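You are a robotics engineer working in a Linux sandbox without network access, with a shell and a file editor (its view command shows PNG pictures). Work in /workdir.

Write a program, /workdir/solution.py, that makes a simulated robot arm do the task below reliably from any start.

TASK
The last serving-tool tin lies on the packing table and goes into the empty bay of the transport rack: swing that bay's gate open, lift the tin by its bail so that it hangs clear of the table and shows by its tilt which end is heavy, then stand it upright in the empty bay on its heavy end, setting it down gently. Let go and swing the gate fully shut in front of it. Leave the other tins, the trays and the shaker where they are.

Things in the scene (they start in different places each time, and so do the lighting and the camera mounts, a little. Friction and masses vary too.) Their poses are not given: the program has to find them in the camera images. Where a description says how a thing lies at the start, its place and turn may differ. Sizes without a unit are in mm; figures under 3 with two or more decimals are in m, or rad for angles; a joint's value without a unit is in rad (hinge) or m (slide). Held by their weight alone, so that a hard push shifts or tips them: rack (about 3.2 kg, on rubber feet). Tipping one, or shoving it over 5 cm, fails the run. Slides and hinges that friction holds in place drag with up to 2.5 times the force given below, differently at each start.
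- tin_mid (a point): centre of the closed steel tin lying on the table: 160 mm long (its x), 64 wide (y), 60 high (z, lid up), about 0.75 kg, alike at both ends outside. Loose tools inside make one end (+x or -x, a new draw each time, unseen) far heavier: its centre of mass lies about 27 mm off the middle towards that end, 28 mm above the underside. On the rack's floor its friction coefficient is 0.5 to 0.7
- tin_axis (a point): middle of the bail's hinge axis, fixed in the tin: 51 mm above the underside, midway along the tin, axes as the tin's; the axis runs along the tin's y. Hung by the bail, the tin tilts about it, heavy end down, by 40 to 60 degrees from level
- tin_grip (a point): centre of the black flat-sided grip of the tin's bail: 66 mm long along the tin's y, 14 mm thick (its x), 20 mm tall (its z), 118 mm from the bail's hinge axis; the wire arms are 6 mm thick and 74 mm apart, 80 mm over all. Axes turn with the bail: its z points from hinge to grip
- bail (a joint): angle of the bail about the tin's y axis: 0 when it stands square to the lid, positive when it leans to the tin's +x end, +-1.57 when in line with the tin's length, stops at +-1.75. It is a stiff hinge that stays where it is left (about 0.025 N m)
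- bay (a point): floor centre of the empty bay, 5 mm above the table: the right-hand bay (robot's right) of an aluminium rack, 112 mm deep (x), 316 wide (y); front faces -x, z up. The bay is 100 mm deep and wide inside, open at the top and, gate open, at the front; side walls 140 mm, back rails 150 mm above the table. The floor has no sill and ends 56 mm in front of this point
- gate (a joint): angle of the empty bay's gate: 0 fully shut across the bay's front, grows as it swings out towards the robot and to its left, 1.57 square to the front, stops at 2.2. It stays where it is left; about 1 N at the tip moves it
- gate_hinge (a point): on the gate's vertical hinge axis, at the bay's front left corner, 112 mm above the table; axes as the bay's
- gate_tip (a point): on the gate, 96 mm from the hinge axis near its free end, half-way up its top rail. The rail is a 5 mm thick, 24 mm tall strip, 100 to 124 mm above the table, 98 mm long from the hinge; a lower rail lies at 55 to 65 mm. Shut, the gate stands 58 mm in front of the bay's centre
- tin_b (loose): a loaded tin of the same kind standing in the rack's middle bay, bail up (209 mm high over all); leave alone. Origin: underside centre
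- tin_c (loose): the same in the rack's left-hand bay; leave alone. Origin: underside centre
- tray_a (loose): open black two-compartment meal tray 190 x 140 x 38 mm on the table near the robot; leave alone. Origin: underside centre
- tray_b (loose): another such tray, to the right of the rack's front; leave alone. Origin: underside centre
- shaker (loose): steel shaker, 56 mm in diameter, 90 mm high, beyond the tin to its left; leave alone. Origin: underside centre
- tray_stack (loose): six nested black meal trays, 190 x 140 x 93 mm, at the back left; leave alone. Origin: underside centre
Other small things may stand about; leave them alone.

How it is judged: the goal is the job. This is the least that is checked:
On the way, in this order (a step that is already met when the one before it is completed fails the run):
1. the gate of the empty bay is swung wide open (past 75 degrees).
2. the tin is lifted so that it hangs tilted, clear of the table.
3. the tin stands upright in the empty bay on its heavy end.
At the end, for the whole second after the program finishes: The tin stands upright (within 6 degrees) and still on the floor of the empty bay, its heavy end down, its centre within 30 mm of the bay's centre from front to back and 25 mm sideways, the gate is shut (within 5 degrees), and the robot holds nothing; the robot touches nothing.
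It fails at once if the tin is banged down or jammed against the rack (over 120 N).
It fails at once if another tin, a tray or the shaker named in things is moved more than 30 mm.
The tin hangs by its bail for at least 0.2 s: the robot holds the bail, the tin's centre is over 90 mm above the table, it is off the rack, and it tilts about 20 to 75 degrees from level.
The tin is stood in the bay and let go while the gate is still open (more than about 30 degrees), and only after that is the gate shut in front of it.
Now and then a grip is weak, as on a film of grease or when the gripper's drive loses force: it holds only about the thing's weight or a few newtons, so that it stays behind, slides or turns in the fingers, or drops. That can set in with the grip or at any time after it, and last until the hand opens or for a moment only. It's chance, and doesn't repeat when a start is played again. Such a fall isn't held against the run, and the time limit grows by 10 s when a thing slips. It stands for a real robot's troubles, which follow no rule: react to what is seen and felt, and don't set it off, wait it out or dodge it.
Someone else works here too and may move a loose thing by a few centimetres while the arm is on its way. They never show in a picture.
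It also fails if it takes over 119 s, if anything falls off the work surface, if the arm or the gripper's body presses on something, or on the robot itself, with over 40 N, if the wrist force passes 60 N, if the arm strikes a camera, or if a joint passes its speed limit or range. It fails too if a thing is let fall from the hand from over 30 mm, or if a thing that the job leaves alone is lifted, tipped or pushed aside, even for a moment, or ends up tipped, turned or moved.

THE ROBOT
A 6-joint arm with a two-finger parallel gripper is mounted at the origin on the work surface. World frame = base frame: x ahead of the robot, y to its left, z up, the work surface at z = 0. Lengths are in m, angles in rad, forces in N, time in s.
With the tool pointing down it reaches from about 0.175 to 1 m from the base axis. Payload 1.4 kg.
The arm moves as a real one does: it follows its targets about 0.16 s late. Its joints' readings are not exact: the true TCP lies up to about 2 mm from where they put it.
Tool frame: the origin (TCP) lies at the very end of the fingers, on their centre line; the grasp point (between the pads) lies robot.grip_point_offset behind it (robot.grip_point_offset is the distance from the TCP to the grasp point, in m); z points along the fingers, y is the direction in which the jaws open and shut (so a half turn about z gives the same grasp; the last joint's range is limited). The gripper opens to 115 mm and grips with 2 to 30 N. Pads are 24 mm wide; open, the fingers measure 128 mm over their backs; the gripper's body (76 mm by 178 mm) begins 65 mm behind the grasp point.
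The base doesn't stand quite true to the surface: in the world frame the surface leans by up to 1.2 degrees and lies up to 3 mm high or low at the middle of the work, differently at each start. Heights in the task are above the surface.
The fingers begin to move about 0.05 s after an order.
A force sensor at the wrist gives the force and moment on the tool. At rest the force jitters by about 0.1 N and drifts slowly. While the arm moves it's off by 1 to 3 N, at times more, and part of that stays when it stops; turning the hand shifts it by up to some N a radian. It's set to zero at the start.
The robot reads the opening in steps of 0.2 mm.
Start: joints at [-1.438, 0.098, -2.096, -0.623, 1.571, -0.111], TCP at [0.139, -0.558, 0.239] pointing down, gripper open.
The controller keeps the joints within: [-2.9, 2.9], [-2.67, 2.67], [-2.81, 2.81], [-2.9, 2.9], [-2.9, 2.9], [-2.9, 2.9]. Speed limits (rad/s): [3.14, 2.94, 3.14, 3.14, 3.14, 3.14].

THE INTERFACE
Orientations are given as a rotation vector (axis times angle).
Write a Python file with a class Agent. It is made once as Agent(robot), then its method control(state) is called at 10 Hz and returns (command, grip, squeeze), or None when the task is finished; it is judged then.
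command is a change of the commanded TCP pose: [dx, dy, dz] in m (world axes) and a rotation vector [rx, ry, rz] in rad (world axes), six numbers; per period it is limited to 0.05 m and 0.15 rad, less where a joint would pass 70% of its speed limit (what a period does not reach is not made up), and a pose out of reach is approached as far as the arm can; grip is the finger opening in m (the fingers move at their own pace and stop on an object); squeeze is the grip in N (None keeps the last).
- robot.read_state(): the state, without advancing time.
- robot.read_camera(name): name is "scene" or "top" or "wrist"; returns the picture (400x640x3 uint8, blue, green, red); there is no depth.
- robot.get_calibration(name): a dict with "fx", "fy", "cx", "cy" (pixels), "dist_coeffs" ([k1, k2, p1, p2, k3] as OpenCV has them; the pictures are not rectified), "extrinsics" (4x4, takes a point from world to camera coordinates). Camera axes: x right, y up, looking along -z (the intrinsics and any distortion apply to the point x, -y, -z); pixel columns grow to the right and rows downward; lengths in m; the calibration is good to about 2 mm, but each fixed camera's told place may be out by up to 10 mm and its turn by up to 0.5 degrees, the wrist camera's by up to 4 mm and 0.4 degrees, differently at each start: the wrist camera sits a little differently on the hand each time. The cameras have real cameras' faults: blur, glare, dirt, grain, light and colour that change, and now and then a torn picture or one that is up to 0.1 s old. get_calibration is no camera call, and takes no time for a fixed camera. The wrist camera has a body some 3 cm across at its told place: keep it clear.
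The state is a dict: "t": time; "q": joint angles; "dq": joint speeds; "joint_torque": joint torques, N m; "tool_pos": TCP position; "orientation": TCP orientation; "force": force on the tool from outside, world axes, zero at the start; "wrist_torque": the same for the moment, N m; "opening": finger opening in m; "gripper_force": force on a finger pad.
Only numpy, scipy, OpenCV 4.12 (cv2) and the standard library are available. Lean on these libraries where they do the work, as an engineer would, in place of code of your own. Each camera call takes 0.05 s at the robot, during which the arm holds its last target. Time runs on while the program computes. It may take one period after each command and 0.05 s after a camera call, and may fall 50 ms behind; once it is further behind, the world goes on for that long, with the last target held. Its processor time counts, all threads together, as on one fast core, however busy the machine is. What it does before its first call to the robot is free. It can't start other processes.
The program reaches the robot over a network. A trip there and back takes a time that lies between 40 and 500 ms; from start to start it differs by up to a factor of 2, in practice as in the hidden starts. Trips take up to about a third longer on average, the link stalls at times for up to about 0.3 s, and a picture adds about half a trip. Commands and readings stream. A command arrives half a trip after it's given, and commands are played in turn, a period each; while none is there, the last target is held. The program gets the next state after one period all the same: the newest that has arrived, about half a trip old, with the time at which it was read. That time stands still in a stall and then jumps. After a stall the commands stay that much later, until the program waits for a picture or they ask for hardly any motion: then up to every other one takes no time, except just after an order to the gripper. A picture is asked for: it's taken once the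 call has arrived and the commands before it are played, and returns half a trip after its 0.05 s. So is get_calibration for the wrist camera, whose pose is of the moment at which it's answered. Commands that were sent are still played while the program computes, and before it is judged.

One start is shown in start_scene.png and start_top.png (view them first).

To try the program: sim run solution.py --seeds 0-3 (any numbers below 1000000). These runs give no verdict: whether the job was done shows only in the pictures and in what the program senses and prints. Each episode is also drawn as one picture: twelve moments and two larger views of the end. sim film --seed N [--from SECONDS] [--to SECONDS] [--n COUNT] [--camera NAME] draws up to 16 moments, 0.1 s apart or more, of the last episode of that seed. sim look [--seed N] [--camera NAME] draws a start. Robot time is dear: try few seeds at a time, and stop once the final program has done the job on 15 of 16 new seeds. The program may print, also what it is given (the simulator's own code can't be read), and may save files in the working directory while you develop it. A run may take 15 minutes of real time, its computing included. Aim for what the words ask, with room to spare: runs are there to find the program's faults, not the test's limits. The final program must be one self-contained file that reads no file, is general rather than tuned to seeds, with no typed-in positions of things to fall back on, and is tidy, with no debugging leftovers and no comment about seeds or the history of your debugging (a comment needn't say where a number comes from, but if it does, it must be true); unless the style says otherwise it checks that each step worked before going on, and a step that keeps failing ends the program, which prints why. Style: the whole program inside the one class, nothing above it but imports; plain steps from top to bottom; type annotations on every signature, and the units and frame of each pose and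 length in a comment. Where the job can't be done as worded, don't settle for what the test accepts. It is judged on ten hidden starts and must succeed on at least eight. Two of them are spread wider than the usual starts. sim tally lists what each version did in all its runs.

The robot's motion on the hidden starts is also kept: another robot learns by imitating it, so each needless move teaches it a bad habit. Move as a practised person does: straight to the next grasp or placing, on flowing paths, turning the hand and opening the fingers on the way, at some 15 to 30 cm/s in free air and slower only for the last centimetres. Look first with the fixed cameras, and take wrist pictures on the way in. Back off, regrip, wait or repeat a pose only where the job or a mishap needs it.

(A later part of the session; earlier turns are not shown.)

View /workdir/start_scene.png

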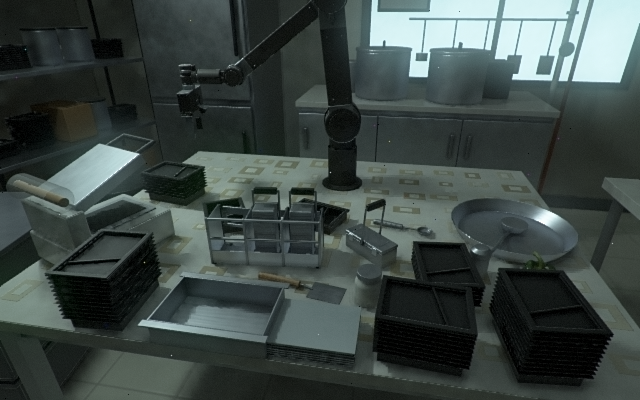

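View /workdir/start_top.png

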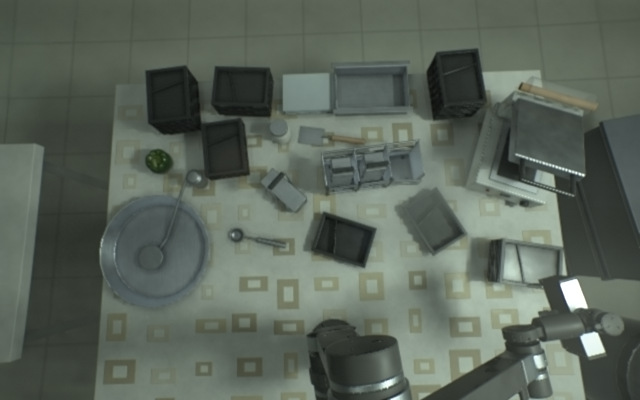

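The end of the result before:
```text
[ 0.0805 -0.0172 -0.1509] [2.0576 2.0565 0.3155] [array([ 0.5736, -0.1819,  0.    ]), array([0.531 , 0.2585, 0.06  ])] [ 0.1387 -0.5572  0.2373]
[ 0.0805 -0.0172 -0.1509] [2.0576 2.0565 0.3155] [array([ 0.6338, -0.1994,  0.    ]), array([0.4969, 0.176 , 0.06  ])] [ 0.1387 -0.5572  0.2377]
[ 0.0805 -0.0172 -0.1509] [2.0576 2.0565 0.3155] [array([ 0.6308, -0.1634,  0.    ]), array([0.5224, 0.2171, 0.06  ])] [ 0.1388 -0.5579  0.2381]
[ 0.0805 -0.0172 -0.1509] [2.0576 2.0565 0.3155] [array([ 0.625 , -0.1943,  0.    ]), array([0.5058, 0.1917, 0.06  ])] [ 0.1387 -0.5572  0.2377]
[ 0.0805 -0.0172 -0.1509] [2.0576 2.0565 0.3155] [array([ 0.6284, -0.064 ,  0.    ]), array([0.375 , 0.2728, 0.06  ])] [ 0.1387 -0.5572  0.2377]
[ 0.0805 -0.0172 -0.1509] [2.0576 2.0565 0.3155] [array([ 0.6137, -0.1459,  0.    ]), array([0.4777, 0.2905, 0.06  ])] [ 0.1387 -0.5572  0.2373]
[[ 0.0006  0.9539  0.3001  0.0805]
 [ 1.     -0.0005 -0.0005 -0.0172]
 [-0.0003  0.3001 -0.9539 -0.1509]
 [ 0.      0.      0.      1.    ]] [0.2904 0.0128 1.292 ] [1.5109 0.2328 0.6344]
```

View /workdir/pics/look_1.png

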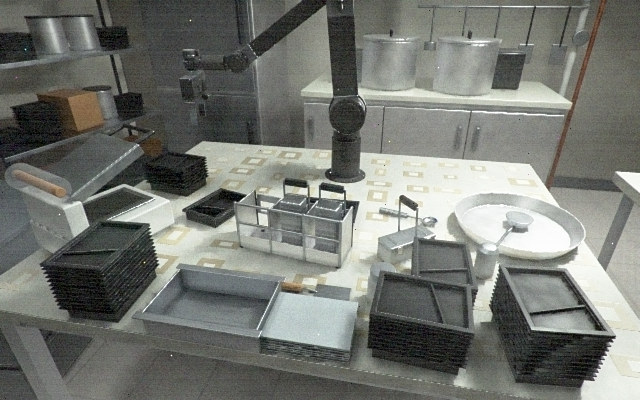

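```bash
cd /workdir; cat > dev/survey.py <<'E'
import numpy as np, cv2, pickle, time
from scipy.spatial.transform import Rotation as R
def down(psi,tilt=0):
    return R.from_euler('z',psi,degrees=True)*R.from_euler('x',180,degrees=True)*R.from_euler('y',tilt,degrees=True)
class Agent:
    def __init__(s, robot):
        s.r=robot; s.st=robot.read_state(); s.p=s.st['tool_pos'].copy(); s.R=R.from_rotvec(s.st['orientation']); s.g=s.run(); s.o=.115
        s.v=[]; s.log=[]
    def move(s,p,Rr):
        p=np.array(p);p0=s.p.copy();R0=s.R;w=(Rr*R0.inv()).as_rotvec()
        n=int(max(np.linalg.norm(p-p0)/.02,np.linalg.norm(w)/.08,4))
        for i in range(1,n+1):
            u=i/n;u=u*u*(3-2*u);q=p0+(p-p0)*u;Q=R.from_rotvec(w*u)*R0
            c=np.r_[q-s.p,(Q*s.R.inv()).as_rotvec()];s.p=q;s.R=Q
            yield c
        for i in range(5): yield np.zeros(6)
    def snap(s,c):
        s.v.append((c,s.r.read_camera(c),s.r.get_calibration(c),s.r.read_state()))
    def run(s):
        s.snap('top');s.snap('scene');s.snap('wrist')
        for p,Rr,o in [((.55,-.22,.29),down(-90),.115),((.56,-.17,.25),down(-90),.04),((.44,-.13,.26),down(-170,-20),0),((.6,-.1,.27),down(0),.115),((.5,.2,.3),down(0),.115),((.48,.23,.24),down(90),.07)]:
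            s.o=o
            yield from s.move(p,Rr)
            s.snap('wrist'); print(s.st['t'],s.st['q'].round(2),(s.st['tool_pos']-s.p).round(4),s.st['force'].round(2),s.st['wrist_torque'].round(3))
        s.snap('top');s.snap('scene')
        pickle.dump((s.v,s.log),open('/workdir/d/sv_%d.pkl'%(time.time()*1e6),'wb'))
    def control(s,st):
        s.st=st; s.log.append((st,s.p.copy(),s.R.as_rotvec()))
        c=next(s.g,None)
        return None if c is None else (c,s.o,10)
E
sim run dev/survey.py --seeds 6-9; cat > dev/v2.py <<'E'
import pickle,glob,cv2,numpy as np
for k,f in enumerate(sorted(glob.glob('d/sv_*.pkl'))):
    v,_=pickle.load(open(f,'rb'))
    L=[cv2.resize(x[1],None,fx=1.5,fy=1.5,interpolation=cv2.INTER_CUBIC) for x in v[3:9]]
    cv2.imwrite(f'pics/sv{k}.png',np.vstack([np.hstack(L[i:i+2]) for i in (0,2,4)]))
E
python3 dev/v2.py
```

View /workdir/pics/sv0.png

View /workdir/pics/sv1.png

```text
seed 6: ran (21.3 s)
  peaks (forces smoothed over 0.04 s; joint_speed as a share of its limit): {'wrist_N': 0.95, 'joint_speed': 0.36}
  printed:
    4.175 [-0.49  0.06 -1.99 -0.49  1.57  1.08] [-0.0005 -0.0011  0.0011] [-0.03  0.13  0.05] [ 0.004 -0.014  0.016]
    5.6417 [-0.4   0.1  -2.06 -0.59  1.57  1.17] [ 0.0001 -0.0008  0.0007] [ 0.16 -0.18  0.1 ] [-0.009 -0.009  0.007]
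    8.3667 [-0.53 -0.27 -2.52 -0.95  1.79  2.46] [ 0.0004 -0.0009  0.0018] [ 0.44 -1.54  0.38] [-0.035  0.17  -0.044]
    13.1 [-0.27  0.12 -1.98 -0.53  1.57 -0.27] [-0.0001 -0.0009  0.0011] [-1.4  -0.54 -0.16] [ 0.01   0.029 -0.026]
    15.7167 [ 0.26 -0.08 -2.11 -0.46  1.57  0.26] [ 0.0001 -0.0014  0.0018] [-1.51  0.22  0.1 ] [ 0.009  0.026 -0.03 ]
    18.6417 [ 0.32 -0.   -2.19 -0.62  1.57 -1.24] [ 0.0003 -0.0008  0.0015] [-1.38 -1.87  0.18] [-0.043  0.041 -0.077]
seed 7: ran (21.09 s)
  peaks (forces smoothed over 0.04 s; joint_speed as a share of its limit): {'wrist_N': 0.95, 'joint_speed': 0.37}
  printed:
    4.1667 [-0.49  0.06 -1.99 -0.49  1.57  1.08] [-0.0005 -0.0011  0.0012] [-0.08 -0.18  0.05] [ 0.015  0.013 -0.005]
    5.6 [-0.4   0.1  -2.06 -0.59  1.57  1.17] [ 0.     -0.0009  0.0007] [-0.11  0.17 -0.14] [-0.001  0.014 -0.01 ]
    8.3083 [-0.53 -0.27 -2.52 -0.95  1.79  2.46] [ 0.0004 -0.0009  0.0018] [-0.61 -1.54 -0.18] [-0.053  0.208  0.004]
    13.025 [-0.27  0.12 -1.98 -0.53  1.57 -0.27] [-0.0005 -0.001   0.0009] [-0.88  0.55  0.31] [0.032 0.026 0.007]
    15.55 [ 0.26 -0.08 -2.11 -0.46  1.57  0.26] [ 0.0001 -0.0014  0.0018] [-0.88  0.12  0.27] [0.011 0.022 0.018]
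    18.5167 [ 0.32 -0.   -2.2  -0.62  1.57 -1.25] [ 0.0003 -0.0008  0.0014] [-1.17 -0.57  0.09] [0.01  0.044 0.018]
seed 8: ran (23.23 s)
  peaks (forces smoothed over 0.04 s; joint_speed as a share of its limit): {'wrist_N': 1.03, 'joint_speed': 0.36}
  printed:
    4.6083 [-0.5   0.06 -2.   -0.49  1.57  1.07] [-0.0039 -0.004   0.0003] [-0.21  0.62  0.68] [ 0.013 -0.012  0.017]
    6.2333 [-0.41  0.1  -2.06 -0.58  1.57  1.16] [-0.0008 -0.001  -0.0003] [-0.19  1.07 -0.45] [0.013 0.013 0.006]
    9.1833 [-0.53 -0.27 -2.52 -0.95  1.79  2.46] [ 0.0003 -0.0007  0.0012] [-0.26  2.2  -0.59] [-0.036  0.213  0.026]
    14.1333 [-0.27  0.12 -1.98 -0.53  1.57 -0.27] [-0.0001 -0.0009  0.0007] [ 1.71  0.58 -0.02] [ 0.002 -0.006 -0.015]
    16.8833 [ 0.26 -0.08 -2.11 -0.46  1.57  0.26] [ 0.0001 -0.0015  0.0017] [ 1.99  0.52 -0.09] [ 0.023  0.004 -0.031]
    20.1333 [ 0.32 -0.   -2.2  -0.62  1.57 -1.24] [ 0.0003 -0.0008  0.0011] [ 1.83  2.43 -0.06] [0.022 0.009 0.003]
seed 9: ran (21.34 s)
  peaks (forces smoothed over 0.04 s; joint_speed as a share of its limit): {'wrist_N': 0.96, 'joint_speed': 0.37}
  printed:
    4.2167 [-0.49  0.06 -1.99 -0.49  1.57  1.08] [-0.0005 -0.001   0.0011] [-0.1   0.13 -0.32] [ 0.002  0.014 -0.007]
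    5.6833 [-0.4   0.1  -2.06 -0.59  1.57  1.17] [ 0.     -0.0008  0.0007] [ 0.04 -0.61 -0.05] [ 0.    -0.017 -0.014]
    8.4083 [-0.53 -0.27 -2.52 -0.95  1.79  2.46] [ 0.0004 -0.0009  0.0018] [-1.48 -0.65 -0.83] [-0.01   0.191 -0.02 ]
    13.175 [-0.27  0.12 -1.98 -0.53  1.57 -0.27] [-0.0001 -0.0009  0.0011] [-0.56  0.3  -0.31] [ 0.016 -0.012  0.01 ]
    15.7417 [ 0.26 -0.08 -2.11 -0.46  1.57  0.26] [ 0.0001 -0.0014  0.0018] [-0.2   0.76 -0.15] [ 0.001 -0.013 -0.008]
    18.6833 [ 0.32 -0.   -2.2  -0.62  1.57 -1.25] [ 0.0003 -0.0008  0.0015] [-1.39  0.36 -0.56] [ 0.025 -0.007 -0.036]
seed 6 drawn, picture: /workdir/pics/film_10_6.png
seed 7 drawn, picture: /workdir/pics/film_10_7.png
seed 8 drawn, picture: /workdir/pics/film_10_8.png
seed 9 drawn, picture: /workdir/pics/film_10_9.png
4 run
```

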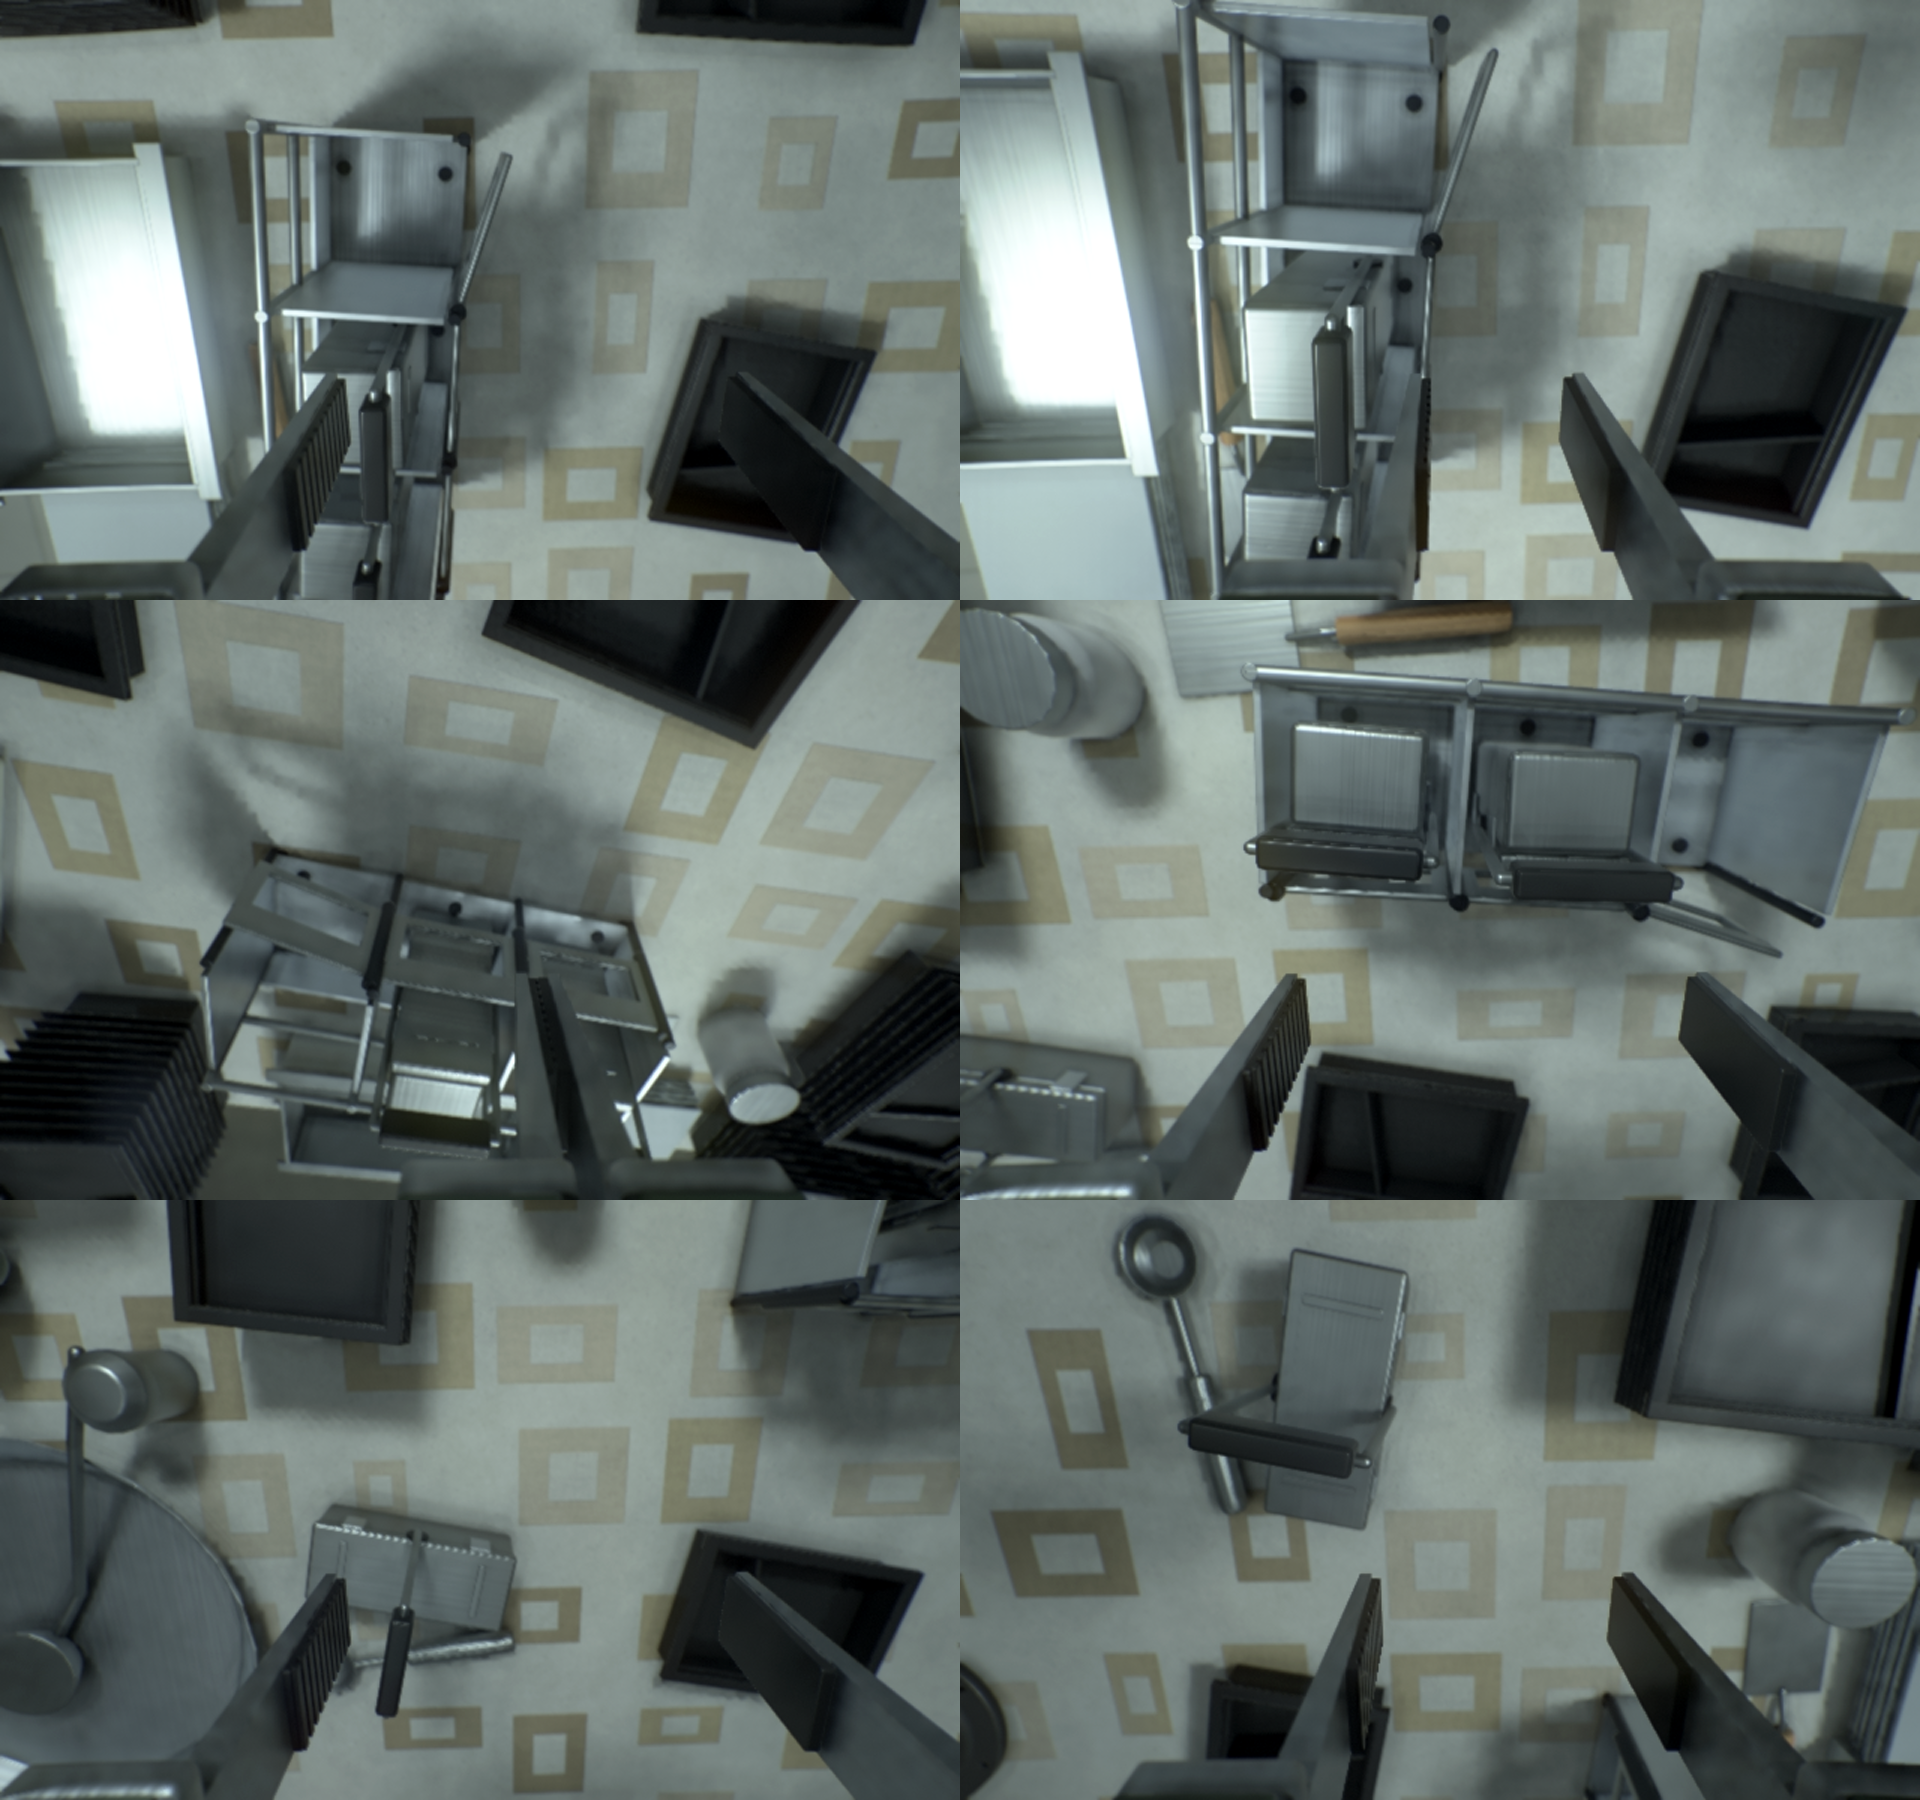

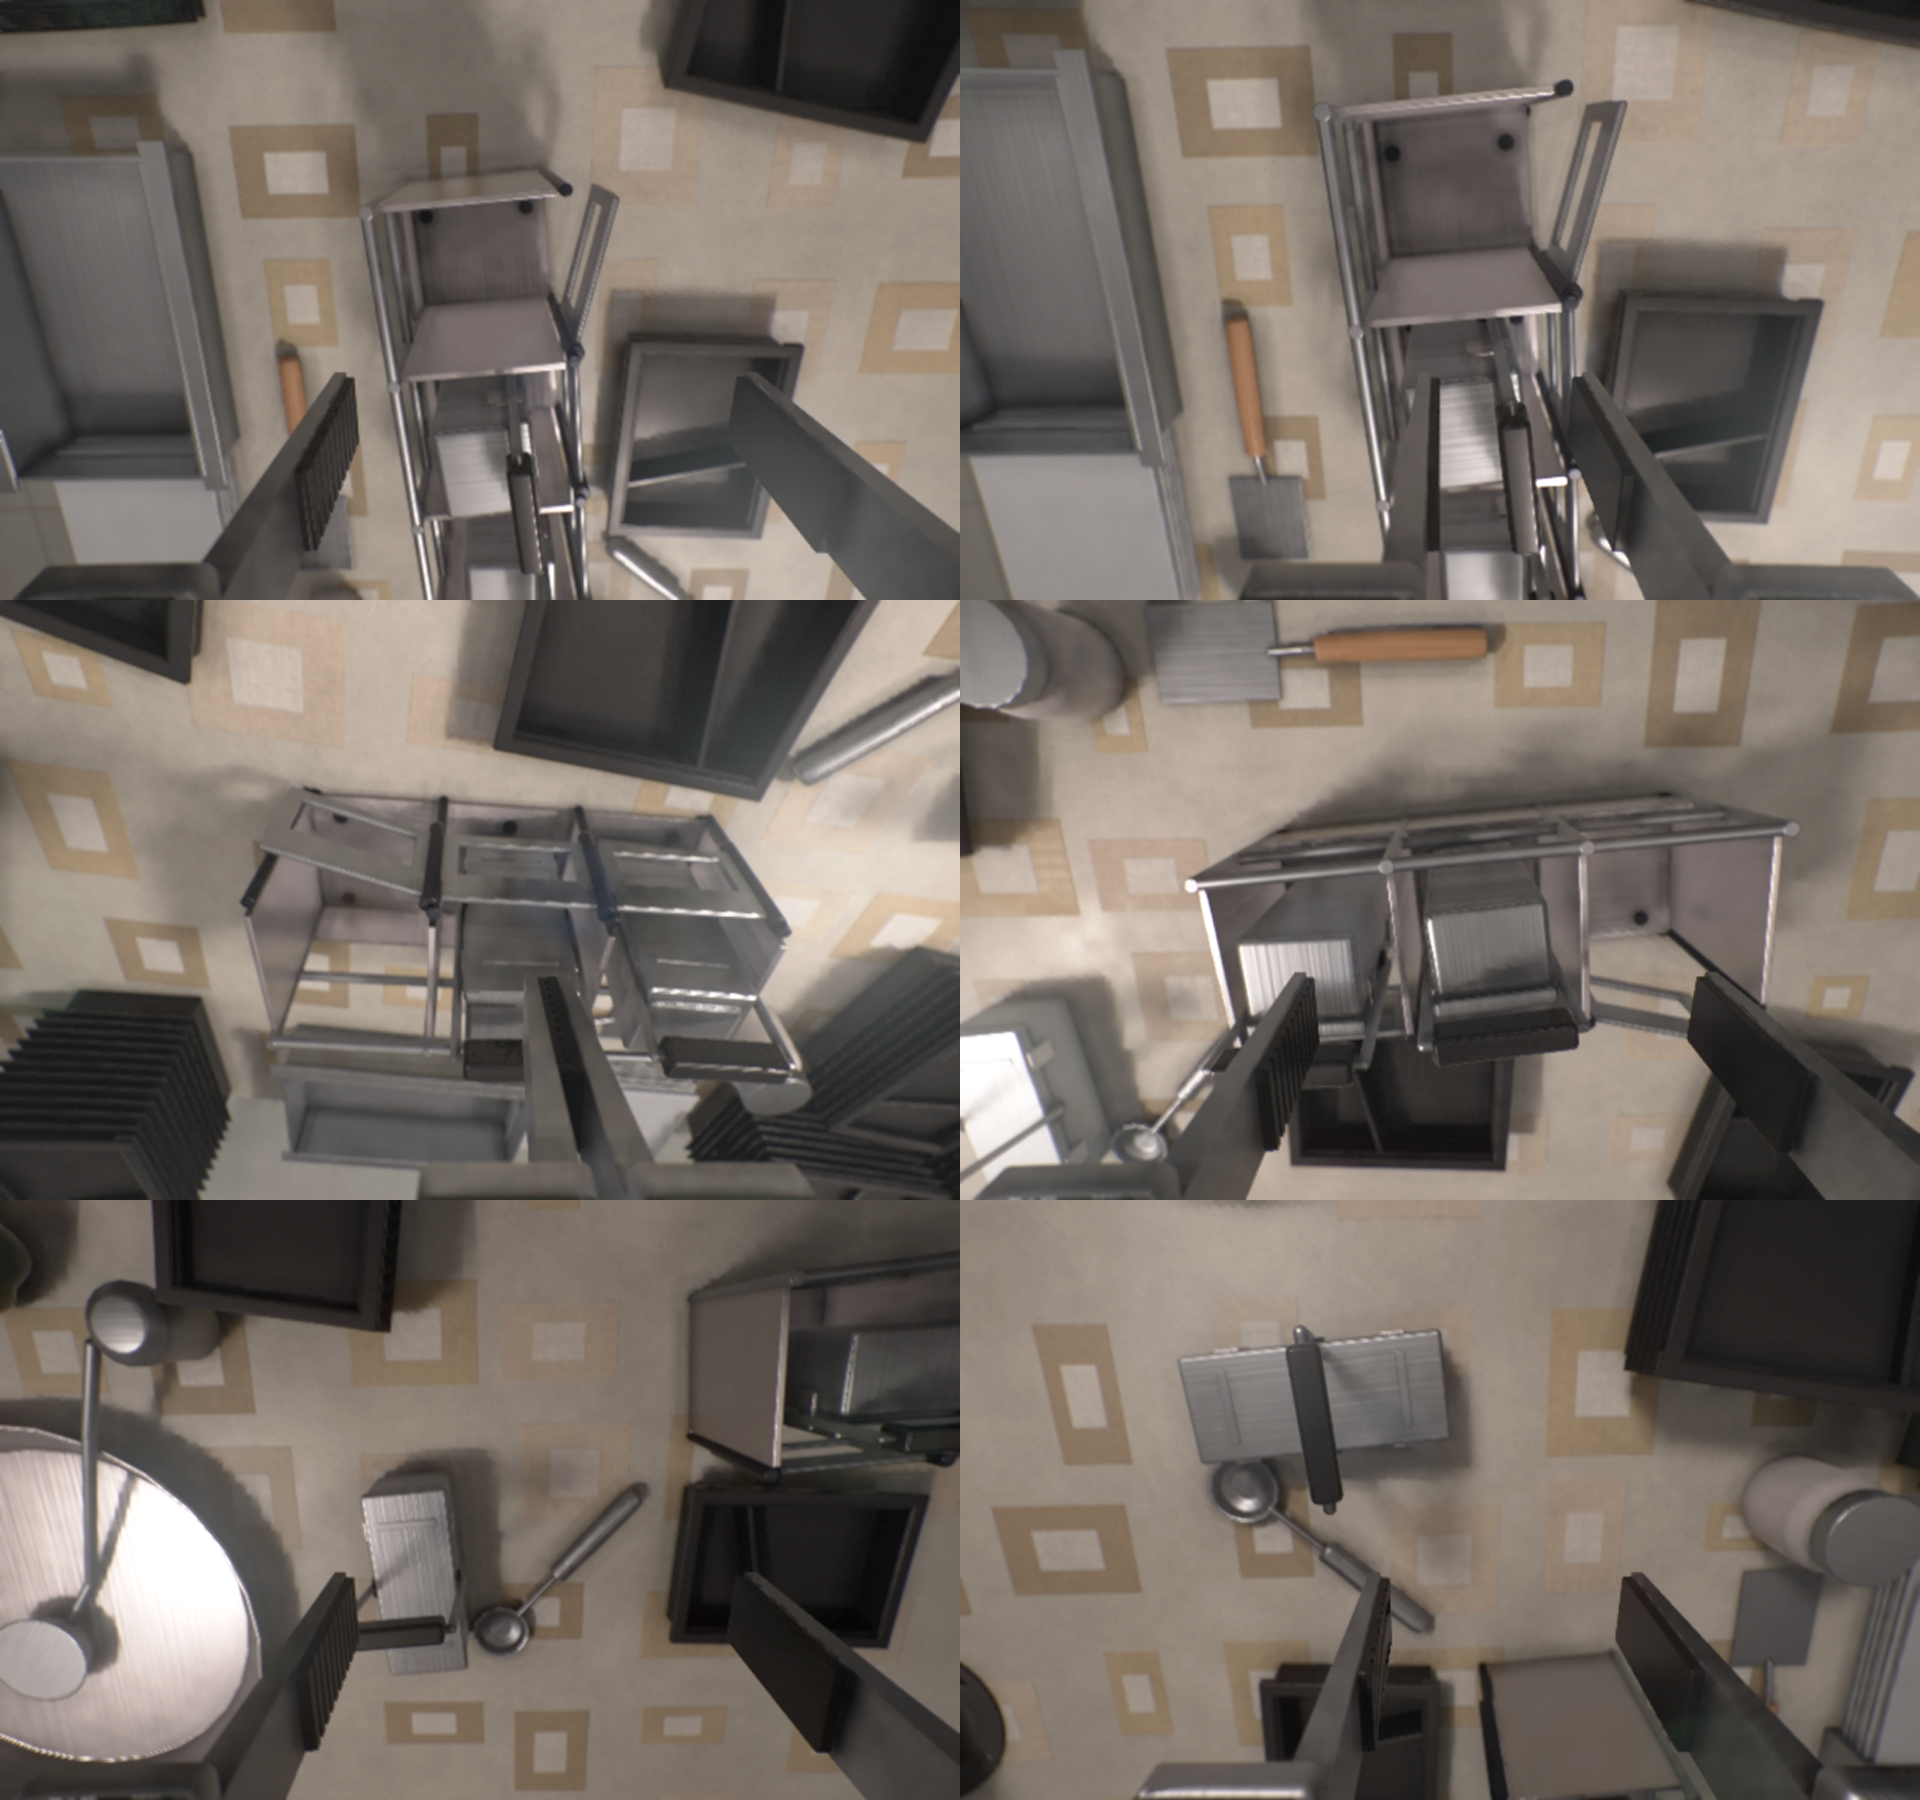

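```bash
cd /workdir; cat > dev/tri.py <<'E'
import pickle,glob,cv2,numpy as np
np.set_printoptions(precision=1,suppress=True)
fs=sorted(glob.glob('d/sv_*.pkl'))
def ray(c,u,v):
    K=np.array([[c['fx'],0,c['cx']],[0,c['fy'],c['cy']],[0,0,1]])
    x,y=cv2.undistortPoints(np.array([[[u,v]]],float),K,c['dist_coeffs'])[0,0]
    T=np.linalg.inv(c['extrinsics']);d=T[:3,:3]@[x,-y,-1];return T[:3,3],d/np.linalg.norm(d)
S=[dict(B0=[(253,127),(1184,3),(207,1085),(1906,716)],B1=[(262,317),(1195,242),(1690,703)],B2=[(1207,438),(1474,688)],F0=[(464,138),(1442,22),(206,968),(1819,921)],F1=[(458,313),(1432,243),(372,995),(1641,913)],F2=[(450,463),(1460,903)],dB=[(344,168),(1298,96),(1701,739)],dF=[(445,174),(1414,103),(304,875),(1680,846)],gt=[(507,155),(1494,50),(224,920),(1781,955)]),
dict(B0=[(366,213),(1323,112),(274,1045),(1791,829)],B1=[(393,388),(1355,331),(429,1049),(1587,848)],B2=[(418,529),(1384,506),(1386,867)],F0=[(567,189),(1566,88),(247,903)],F1=[(577,352),(1573,294),(432,912)],F2=[(583,493),(1575,475),(608,918)],dB=[(426,217),(1392,153),(348,898)],dF=[(526,207),(1506,142),(342,817),(1640,918)],gt=[(618,198),(1625,101),(262,846)])]
for f,s in zip(fs,S):
    v,_=pickle.load(open(f,'rb'));P={}
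    for k,L in s.items():
        A=np.zeros((3,3));b=np.zeros(3);rs=[]
        for u,w in L:
            i=3+(u//960)+2*(w//600);o,d=ray(v[i][2],(u%960+.5)/1.5-.5,(w%600+.5)/1.5-.5);M=np.eye(3)-np.outer(d,d);A+=M;b+=M@o;rs.append((M,o))
        P[k]=np.linalg.solve(A,b);print(k,P[k]*1e3,np.array([np.linalg.norm(M@(P[k]-o))*1e3 for M,o in rs]))
    y=P['B2']-P['B0']+P['F2']-P['F0'];y[2]=0;y/=np.linalg.norm(y);Rm=np.array([np.cross(y,[0,0,1]),y,[0,0,1]])
    o=(P['B0']+P['B1'])/2
    for k in P:print(k,Rm@(P[k]-o)*1e3+[55,0,150])
v,_=pickle.load(open(fs[0],'rb'));v1,_=pickle.load(open(fs[1],'rb'))
g=lambda a:(255*(a/255.)**.6).astype(np.uint8)
cv2.imwrite('pics/a.png',np.vstack([cv2.resize(g(v1[5][1][110:340,140:540]),None,fx=4,fy=4,interpolation=cv2.INTER_CUBIC),cv2.resize(g(v[4][1][0:230,100:500]),None,fx=4,fy=4,interpolation=cv2.INTER_CUBIC)]))
E
python3 dev/tri.py
```

View /workdir/pics/a.png

View /workdir/pics/film_10_7.png

```text
B0 [ 685.1 -303.1  150.9] [0.9 1.  0.4 2.1]
B1 [ 691.9 -201.2  153.4] [1.6 0.4 1.2]
B2 [698.7 -99.4 156.9] [0.4 0.4]
F0 [ 577.2 -296.7  137.9] [1.8 1.1 2.  1.8]
F1 [ 581.9 -196.   137.5] [2.5 1.9 4.  1.6]
F2 [587.6 -94.5 136.4] [1.5 1.5]
dB [ 673.6 -274.1   12.8] [1.6 0.2 1.8]
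dF [ 594.5 -269.3    9.5] [0.9 0.3 1.4 2.1]
gt [ 551.6 -288.   123. ] [0.4 0.1 1.3 1.8]
B0 [ 54.6 -51.1 148.7]
B1 [ 55.4  51.1 151.3]
B2 [ 56.1 153.1 154.8]
F0 [-53.5 -51.  135.8]
F1 [-54.7  49.8 135.3]
F2 [-55.  151.4 134.2]
dB [ 41.4 -22.8  10.6]
dF [-37.8 -22.7   7.4]
gt [-79.6 -43.9 120.8]
B0 [ 630.4 -258.1  150.9] [2.2 1.8 5.1 4.9]
B1 [ 620.2 -155.   148.7] [1.6 0.6 4.2 5.4]
B2 [609.3 -54.2 150.8] [2.3 1.8 4. ]
F0 [ 519.8 -268.5  138.9] [2.  1.5 3.4]
F1 [ 508.7 -168.3  135.8] [3.5 2.5 5.9]
F2 [498.2 -64.1 134.7] [4.1 2.5 1.6]
dB [ 610.8 -234.1    8.5] [1.1 2.  2.7]
dF [ 532.6 -242.8   10.4] [2.6 1.9 4.6 4.9]
gt [ 488.3 -262.6  127.2] [1.9 2.5 4.1]
B0 [ 54.7 -51.8 151.1]
B1 [ 55.3  51.8 148.9]
B2 [ 55.  153.1 151. ]
F0 [-56.4 -50.6 139.1]
F1 [-57.   50.1 136. ]
F2 [-56.6 154.9 134.9]
dB [ 37.7 -25.9   8.7]
dF [-40.9 -26.4  10.6]
gt [-87.  -41.5 127.4]
```

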